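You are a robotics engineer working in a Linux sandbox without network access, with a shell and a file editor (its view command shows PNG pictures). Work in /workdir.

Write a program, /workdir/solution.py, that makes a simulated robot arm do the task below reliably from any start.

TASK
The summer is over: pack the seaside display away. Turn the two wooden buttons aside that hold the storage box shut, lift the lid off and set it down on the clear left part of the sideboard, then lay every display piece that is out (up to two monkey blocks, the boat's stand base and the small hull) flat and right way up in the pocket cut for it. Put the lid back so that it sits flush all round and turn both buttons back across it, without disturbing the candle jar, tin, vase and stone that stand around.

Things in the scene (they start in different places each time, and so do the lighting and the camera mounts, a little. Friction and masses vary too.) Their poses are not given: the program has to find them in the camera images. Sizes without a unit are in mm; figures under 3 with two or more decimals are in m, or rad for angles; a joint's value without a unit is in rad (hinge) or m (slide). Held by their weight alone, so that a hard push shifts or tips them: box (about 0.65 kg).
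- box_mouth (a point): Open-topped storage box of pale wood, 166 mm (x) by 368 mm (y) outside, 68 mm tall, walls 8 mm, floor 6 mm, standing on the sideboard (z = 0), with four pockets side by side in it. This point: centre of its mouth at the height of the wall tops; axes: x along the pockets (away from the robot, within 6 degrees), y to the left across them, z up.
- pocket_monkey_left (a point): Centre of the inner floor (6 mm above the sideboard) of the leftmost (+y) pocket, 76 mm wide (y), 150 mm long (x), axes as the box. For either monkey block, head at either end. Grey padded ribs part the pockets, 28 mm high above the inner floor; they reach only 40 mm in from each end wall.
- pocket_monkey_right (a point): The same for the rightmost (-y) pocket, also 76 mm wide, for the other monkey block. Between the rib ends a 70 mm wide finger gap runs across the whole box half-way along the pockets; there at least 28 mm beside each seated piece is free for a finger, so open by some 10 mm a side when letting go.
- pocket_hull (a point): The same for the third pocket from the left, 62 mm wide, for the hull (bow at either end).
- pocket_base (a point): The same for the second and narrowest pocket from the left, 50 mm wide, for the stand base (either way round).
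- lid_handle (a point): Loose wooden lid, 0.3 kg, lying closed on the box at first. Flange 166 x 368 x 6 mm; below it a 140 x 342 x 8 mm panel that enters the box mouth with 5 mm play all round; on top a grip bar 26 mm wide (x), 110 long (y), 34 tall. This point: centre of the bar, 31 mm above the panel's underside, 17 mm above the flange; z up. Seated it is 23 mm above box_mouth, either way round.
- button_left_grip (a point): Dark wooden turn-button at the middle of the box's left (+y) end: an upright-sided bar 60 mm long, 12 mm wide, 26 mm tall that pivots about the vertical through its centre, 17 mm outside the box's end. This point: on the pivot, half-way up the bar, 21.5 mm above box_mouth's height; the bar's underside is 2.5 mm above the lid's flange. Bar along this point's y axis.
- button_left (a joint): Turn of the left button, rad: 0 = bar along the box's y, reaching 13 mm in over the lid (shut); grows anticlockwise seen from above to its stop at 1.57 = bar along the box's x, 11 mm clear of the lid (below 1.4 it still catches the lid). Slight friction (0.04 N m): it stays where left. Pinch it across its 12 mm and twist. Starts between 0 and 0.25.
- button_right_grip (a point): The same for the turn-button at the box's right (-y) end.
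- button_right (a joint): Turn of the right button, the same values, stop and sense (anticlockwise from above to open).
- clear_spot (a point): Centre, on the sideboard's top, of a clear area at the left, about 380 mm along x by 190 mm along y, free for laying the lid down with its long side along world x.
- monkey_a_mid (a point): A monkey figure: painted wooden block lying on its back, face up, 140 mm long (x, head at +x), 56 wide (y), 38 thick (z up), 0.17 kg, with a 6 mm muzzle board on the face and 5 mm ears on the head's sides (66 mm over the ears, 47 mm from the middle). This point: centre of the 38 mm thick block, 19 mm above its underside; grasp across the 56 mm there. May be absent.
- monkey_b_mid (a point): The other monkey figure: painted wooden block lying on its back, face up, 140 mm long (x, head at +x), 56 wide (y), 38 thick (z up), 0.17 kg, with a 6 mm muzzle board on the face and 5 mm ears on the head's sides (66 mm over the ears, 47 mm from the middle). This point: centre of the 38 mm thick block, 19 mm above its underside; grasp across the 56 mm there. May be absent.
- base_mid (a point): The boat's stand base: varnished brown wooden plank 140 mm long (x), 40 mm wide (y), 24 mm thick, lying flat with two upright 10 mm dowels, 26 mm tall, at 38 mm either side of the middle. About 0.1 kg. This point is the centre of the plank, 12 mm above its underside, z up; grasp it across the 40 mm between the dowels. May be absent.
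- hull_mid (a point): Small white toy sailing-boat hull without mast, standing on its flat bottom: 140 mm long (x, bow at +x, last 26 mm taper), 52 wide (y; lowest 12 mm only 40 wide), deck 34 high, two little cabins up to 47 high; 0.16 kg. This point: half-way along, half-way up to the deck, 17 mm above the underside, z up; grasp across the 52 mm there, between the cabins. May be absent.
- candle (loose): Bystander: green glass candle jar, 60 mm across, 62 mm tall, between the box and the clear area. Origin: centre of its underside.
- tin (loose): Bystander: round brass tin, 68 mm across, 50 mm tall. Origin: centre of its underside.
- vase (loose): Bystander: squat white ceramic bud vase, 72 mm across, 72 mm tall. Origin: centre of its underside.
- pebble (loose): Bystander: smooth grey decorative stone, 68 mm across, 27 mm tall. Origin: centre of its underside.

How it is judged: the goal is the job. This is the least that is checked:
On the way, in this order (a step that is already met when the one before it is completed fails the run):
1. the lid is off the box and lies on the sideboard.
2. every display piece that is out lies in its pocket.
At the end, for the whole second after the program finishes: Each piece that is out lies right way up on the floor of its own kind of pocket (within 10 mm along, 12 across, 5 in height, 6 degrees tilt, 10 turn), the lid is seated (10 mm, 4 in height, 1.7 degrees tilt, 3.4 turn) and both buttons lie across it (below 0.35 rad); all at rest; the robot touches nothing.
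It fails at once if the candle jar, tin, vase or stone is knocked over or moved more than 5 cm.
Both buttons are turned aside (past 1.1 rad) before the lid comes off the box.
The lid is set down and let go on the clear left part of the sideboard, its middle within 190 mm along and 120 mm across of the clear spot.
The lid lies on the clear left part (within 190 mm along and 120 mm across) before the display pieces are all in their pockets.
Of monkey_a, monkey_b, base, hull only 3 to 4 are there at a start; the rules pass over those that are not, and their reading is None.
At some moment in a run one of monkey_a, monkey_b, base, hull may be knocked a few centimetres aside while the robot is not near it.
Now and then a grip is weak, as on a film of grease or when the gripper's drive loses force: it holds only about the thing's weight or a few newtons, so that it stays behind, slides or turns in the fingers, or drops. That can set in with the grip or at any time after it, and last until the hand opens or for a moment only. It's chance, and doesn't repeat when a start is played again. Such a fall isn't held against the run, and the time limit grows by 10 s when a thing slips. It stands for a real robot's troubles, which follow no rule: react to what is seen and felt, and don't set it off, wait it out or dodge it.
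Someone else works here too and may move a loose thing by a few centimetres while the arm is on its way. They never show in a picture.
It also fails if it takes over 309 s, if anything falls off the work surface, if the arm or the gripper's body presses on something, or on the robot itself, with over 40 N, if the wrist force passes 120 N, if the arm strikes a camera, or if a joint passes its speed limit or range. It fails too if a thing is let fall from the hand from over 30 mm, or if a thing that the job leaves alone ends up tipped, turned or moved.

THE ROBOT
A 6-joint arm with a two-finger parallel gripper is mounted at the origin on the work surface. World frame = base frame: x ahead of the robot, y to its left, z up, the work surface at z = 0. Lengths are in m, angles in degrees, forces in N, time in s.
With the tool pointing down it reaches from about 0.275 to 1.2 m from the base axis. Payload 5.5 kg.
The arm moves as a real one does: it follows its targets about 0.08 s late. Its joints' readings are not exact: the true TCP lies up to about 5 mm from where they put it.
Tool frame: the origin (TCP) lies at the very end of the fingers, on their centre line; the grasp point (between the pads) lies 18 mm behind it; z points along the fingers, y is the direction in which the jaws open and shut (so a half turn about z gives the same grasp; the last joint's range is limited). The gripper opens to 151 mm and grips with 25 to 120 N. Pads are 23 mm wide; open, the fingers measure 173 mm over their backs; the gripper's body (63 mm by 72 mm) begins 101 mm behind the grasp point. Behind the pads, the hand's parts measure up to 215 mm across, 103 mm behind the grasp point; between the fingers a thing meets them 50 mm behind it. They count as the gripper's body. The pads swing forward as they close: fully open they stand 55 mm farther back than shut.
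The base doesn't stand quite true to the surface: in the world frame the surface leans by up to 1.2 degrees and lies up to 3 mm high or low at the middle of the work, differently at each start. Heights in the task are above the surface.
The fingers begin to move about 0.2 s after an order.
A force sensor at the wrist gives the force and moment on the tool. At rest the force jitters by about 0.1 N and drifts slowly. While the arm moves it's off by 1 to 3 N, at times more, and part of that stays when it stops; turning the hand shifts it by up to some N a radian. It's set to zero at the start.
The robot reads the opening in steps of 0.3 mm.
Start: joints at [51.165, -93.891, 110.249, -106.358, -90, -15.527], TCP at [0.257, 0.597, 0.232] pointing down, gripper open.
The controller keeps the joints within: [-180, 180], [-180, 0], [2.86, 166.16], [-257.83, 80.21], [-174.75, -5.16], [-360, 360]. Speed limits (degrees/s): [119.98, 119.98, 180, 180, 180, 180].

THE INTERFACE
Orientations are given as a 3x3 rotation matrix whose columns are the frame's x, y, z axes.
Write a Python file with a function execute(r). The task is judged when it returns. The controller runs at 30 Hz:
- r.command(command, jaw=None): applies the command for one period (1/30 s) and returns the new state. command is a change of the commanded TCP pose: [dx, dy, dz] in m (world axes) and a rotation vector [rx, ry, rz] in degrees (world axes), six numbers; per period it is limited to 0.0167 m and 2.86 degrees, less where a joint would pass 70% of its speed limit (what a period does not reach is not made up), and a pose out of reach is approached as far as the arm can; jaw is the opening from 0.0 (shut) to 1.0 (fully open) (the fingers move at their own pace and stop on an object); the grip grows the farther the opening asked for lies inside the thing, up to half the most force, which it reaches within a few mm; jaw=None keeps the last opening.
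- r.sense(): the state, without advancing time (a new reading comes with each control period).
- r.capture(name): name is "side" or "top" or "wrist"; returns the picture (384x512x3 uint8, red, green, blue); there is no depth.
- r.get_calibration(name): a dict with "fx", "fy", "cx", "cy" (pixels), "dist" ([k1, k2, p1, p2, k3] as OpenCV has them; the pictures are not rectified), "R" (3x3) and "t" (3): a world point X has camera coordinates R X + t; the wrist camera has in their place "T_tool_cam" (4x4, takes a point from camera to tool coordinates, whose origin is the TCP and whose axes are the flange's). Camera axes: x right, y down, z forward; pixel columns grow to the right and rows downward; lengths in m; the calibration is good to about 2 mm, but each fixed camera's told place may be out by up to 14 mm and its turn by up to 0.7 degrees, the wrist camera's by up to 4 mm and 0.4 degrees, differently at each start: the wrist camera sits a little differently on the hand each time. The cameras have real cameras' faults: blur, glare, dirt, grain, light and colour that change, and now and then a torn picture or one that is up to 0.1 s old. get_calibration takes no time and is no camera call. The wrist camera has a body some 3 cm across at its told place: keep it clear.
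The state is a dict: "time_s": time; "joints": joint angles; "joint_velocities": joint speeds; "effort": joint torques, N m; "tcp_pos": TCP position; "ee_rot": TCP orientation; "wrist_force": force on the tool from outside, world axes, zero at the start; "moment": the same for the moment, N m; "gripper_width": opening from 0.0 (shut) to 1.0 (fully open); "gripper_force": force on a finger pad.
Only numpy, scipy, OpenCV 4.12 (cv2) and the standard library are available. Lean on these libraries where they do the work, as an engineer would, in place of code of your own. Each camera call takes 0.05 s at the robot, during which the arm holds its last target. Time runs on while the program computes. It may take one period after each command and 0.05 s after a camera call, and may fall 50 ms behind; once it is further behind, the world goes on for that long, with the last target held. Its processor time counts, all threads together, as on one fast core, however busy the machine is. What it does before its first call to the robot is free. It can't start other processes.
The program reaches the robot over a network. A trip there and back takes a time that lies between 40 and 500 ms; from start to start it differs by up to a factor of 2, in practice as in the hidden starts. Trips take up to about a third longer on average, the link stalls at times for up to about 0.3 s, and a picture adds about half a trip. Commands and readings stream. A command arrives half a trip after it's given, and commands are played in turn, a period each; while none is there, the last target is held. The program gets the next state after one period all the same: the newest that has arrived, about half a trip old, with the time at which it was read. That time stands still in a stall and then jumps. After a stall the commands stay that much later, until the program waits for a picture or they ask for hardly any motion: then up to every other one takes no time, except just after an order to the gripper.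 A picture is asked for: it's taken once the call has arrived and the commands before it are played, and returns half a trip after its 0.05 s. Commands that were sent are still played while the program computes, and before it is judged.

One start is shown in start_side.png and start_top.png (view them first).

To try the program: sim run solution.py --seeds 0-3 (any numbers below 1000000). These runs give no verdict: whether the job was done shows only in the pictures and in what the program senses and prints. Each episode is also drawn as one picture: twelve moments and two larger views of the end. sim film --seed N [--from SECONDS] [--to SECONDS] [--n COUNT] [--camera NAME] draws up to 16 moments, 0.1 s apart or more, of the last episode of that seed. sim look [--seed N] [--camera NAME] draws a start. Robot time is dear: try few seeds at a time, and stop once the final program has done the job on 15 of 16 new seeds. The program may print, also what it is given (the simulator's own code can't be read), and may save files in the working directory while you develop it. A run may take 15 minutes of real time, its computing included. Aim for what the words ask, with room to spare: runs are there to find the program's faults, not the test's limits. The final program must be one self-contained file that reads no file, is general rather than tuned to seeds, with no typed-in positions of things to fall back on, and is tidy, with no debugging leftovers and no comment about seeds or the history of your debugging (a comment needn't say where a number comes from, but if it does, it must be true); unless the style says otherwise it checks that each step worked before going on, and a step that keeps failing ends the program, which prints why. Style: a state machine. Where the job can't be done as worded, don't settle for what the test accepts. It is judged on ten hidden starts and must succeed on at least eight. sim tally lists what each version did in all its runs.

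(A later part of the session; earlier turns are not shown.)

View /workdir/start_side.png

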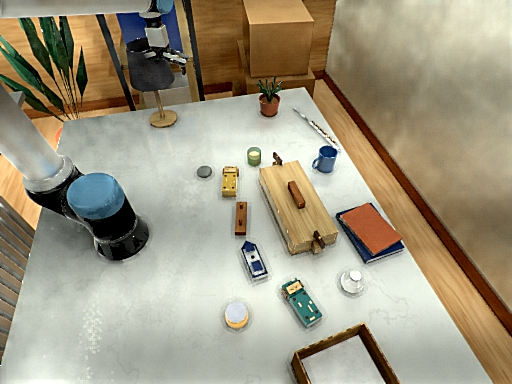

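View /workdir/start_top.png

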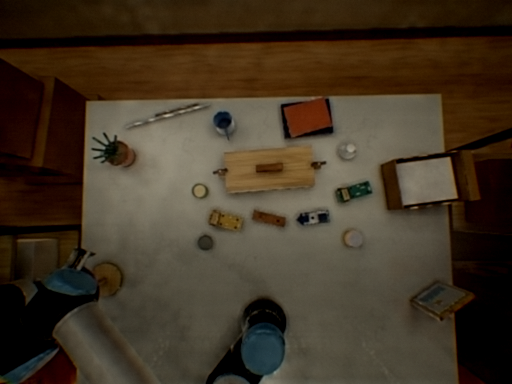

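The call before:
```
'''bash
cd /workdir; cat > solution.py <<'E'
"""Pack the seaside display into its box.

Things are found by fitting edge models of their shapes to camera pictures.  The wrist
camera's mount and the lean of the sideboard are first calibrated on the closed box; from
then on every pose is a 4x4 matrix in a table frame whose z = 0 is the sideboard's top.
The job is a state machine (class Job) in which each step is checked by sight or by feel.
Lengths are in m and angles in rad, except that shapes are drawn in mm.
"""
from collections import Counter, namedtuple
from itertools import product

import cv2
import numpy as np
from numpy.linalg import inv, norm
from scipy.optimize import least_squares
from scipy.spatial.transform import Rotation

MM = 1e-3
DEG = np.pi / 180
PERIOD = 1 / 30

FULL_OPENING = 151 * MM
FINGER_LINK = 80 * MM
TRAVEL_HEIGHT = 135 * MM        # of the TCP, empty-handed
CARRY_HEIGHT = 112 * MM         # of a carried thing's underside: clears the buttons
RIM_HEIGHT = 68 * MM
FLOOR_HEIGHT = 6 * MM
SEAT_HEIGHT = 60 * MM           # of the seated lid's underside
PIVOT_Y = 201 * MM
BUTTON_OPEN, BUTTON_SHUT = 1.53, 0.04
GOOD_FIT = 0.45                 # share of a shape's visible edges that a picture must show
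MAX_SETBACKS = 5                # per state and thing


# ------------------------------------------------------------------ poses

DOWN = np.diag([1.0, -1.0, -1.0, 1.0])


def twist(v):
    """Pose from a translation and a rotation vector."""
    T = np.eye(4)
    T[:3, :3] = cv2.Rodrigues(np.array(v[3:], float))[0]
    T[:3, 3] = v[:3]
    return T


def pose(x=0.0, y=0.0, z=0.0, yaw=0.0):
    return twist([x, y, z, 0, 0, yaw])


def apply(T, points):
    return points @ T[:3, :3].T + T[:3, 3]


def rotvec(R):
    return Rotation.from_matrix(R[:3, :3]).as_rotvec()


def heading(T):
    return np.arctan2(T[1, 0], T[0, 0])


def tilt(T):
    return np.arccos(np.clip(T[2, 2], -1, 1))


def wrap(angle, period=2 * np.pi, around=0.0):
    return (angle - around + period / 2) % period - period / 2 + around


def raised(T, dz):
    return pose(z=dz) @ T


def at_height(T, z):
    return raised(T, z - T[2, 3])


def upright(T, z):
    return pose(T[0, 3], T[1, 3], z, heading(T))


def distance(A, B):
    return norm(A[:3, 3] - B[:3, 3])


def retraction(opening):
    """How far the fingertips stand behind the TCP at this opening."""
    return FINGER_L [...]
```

View /workdir/pics/a.png

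```text
../data/p2_1000.pkl
top [(np.float64(0.56), array([653.7,  -1.7])), (np.float64(0.41), array([ 864. , -107.6])), (np.float64(0.38), array([ 863.3, -269.9]))] 0.417120073
side [(np.float64(0.69), array([646. ,  -8.8])), (np.float64(0.42), array([640.4, -61.4])), (np.float64(0.33), array([ 836.9, -148.3]))] 0.3700776450000003
teal monkey [(0.75, 0.83, array([ 428.7, -208.9,   -7.8])), (0.41, 0.79, array([ 429.9, -207.2,   -3.5])), (0.27, 0.83, array([ 443.5, -222.7,    0.2])), (0.21, 0.79, array([ 442.6, -225.4,    0.2]))] 0.63 0.28
stand base [(0.61, 0.61, array([417.5, -19. ,  -4.9])), (0.61, 0.61, array([417.5, -19. ,  -4.9])), (0.46, 0.61, array([595.6, 144.6,  -1.6])), (0.46, 0.61, array([595.6, 144.6,  -1.6]))] 0.69 0.50
hull [(0.52, 0.98, array([434.4, 166. ,   4.8])), (0.36, 0.98, array([433.1, 168.2,   0.5]))] 0.65 0.15
yellow monkey [(0.68, 0.85, array([ 537.1, -377.4,   -9. ])), (0.41, 0.85, array([ 537.5, -373. ,   -4.6])), (0.39, 0.85, array([ 541.3, -352.7,   -3.8])), (0.32, 0.85, array([ 541.7, -352.5,   -2.7]))] 0.75 0.52
../data/p2_2498.pkl
top [(np.float64(0.63), array([639.3,  20.2])), (np.float64(0.25), array([ 838.8, -255.6])), (np.float64(0.23), array([825. , -87.8]))] 0.4051596609999999
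side [(np.float64(0.7), array([647.6, -15.3])), (np.float64(0.29), array([ 828.9, -152.6])), (np.float64(0.39), array([ 844.2, -325.4]))] 0.42353352000000033
teal monkey [(0.61, 0.77, array([ 539.2, -378.8,   -5. ])), (0.47, 0.77, array([ 539.3, -374.7,   -0. ])), (0.37, 0.77, array([ 426.7, -233.8,    0.8])), (0.36, 0.77, array([ 535.7, -354.4,   -1.7]))] 0.76 0.62
stand base [(0.68, 0.61, array([433.4, 158.4,   2.6])), (0.68, 0.61, array([433.4, 158.4,   2.6])), (0.6, 0.72, array([568.9, 137.8,   0.6])), (0.6, 0.72, array([568.9, 137.8,   0.6]))] 0.79 0.43
hull [(0.82, 1.0, array([ 423.5, -223. ,    1.3])), (0.59, 0.98, array([ 427.6, -247. ,    2.8])), (0.58, 0.98, array([ 424.3, -226.5,    2.1])), (0.39, 1.0, array([ 426.4, -247.6,    0.2]))] 0.57 0.30
yellow monkey [(0.36, 0.77, array([ 535.5, -354.5,   -1. ]))] 0.67 0.08
../data/p2_2926.pkl
top [(np.float64(0.68), array([644.8, -37.8])), (np.float64(0.29), array([ 858.3, -283.7])), (np.float64(0.39), array([ 869.4, -122. ]))] 0.40260895900000016
side [(np.float64(0.77), array([645.8, -35.6])), (np.float64(0.4), array([ 851.9, -152.5])), (np.float64(0.52), array([646.6, -81.9]))] 0.39926376900000093
teal monkey [(0.72, 0.79, array([417.9, -24.4,  -5.8])), (0.42, 0.79, array([413.2, -50.1,  -0. ])), (0.42, 0.83, array([419.4, -24.8,  -1.6])), (0.41, 0.83, array([413.5, -51.8,   1.1]))] 0.68 0.40
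stand base [(0.71, 0.61, array([429.7, 153.2,  -3.2])), (0.71, 0.61, array([429.7, 153.2,  -3.2])), (0.57, 0.6, array([ 576.3, -149.4,    4.9])), (0.57, 0.6, array([ 576.3, -149.4,    4.9]))] 0.82 0.86
hull [(0.8, 1.0, array([ 425.2, -228.9,    2.2])), (0.6, 0.98, array([ 425.2, -230. ,    2. ])), (0.45, 1.0, array([ 423.9, -204.7,    2.3]))] 0.65 0.22
yellow monkey [(0.82, 0.77, array([ 539.8, -409.8,   -3.1])), (0.51, 0.77, array([ 540. , -405.8,    1.3])), (0.46, 0.77, array([ 547. , -385.2,   -0.3])), (0.41, 0.77, array([ 528.1, -445.7,   -1.4]))] 0.72 0.56
../data/p2_427.pkl
top [(np.float64(0.6), array([653.7,  -8.2])), (np.float64(0.38), array([650.5, -54.4])), (np.float64(0.28), array([ 843.3, -276.7]))] 0.37626478600000013
side [(np.float64(0.71), array([654. ,  -2.4])), (np.float64(0.44), array([1019.4,  436.3])), (np.float64(0.47), array([1020.3,  514.6])), (np.float64(0.43), array([1018.5,  372.1]))] 0.5440759840000027
teal monkey [(0.78, 0.77, array([435.2, 151.9,  -5.7])), (0.42, 0.86, array([450. , 109.8,  -0.8])), (0.4, 0.88, array([443.6, 126.1,  -1.2])), (0.38, 0.88, array([434.8, 149.1,  -2.4]))] 0.69 0.47
stand base [(0.75, 0.69, array([439.8, -26. ,  -9.1])), (0.75, 0.69, array([439.8, -26. ,  -9.1])), (0.57, 0.61, array([448.1,  -3.2,   3.3])), (0.57, 0.61, array([448.1,  -3.2,   3.3]))] 0.83 0.31
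hull [(0.69, 1.0, array([ 438.8, -230.8,   -1.1])), (0.47, 0.98, array([ 439.4, -231. ,    0.5]))] 0.57 0.14
yellow monkey [(0.66, 0.85, array([ 553.5, -409.5,   -9.3])), (0.44, 0.85, array([ 553.3, -404.4,   -5. ])), (0.42, 0.85, array([ 553.1, -382.3,   -2. ])), (0.37, 0.85, array([ 554.4, -383.4,   -2.8]))] 0.59 0.44
../data/p1.pkl
top [(np.float64(0.69), array([662.2, -39. ])), (np.float64(0.29), array([ 858.7, -276.4])), (np.float64(0.29), array([ 843.4, -112.5])), (np.float64(0.44), array([656.8, -90.1]))] 0.5393261489999972
side [(np.float64(0.85), array([644.6, -40.5])), (np.float64(0.57), array([639. , -94.1])), (np.float64(0.4), array([ 834.5, -151.9])), (np.float64(0.6), array([649. ,  -0.3]))] 0.5159242579999983
teal monkey [(0.68, 0.55, array([433.1, 151.9,  -2.2])), (0.41, 0.47, array([434.9, 152.4,  -1. ])), (0.32, 0.59, array([415.4,  88.5,  -1.2])), (0.32, 0.66, array([424.6, 117.3,  -1.2]))] 1.47 0.52
stand base [(0.75, 0.57, array([432.3, -37.9,  -2.6])), (0.75, 0.57, array([432.3, -37.9,  -2.6])), (0.48, 0.56, array([427.2, -55.5,  -5.7])), (0.48, 0.56, array([427.2, -55.5,  -5.7]))] 1.38 0.44
hull [(0.77, 0.98, array([ 425.5, -223.5,   -3.1])), (0.55, 0.98, array([ 426. , -225.6,   -0.2])), (0.53, 0.98, array([ 424.6, -241.9,   -1.4])), (0.48, 0.98, array([ 427.1, -206. ,   -0.8]))] 1.51 0.40
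yellow monkey [] 1.34 0.01
```

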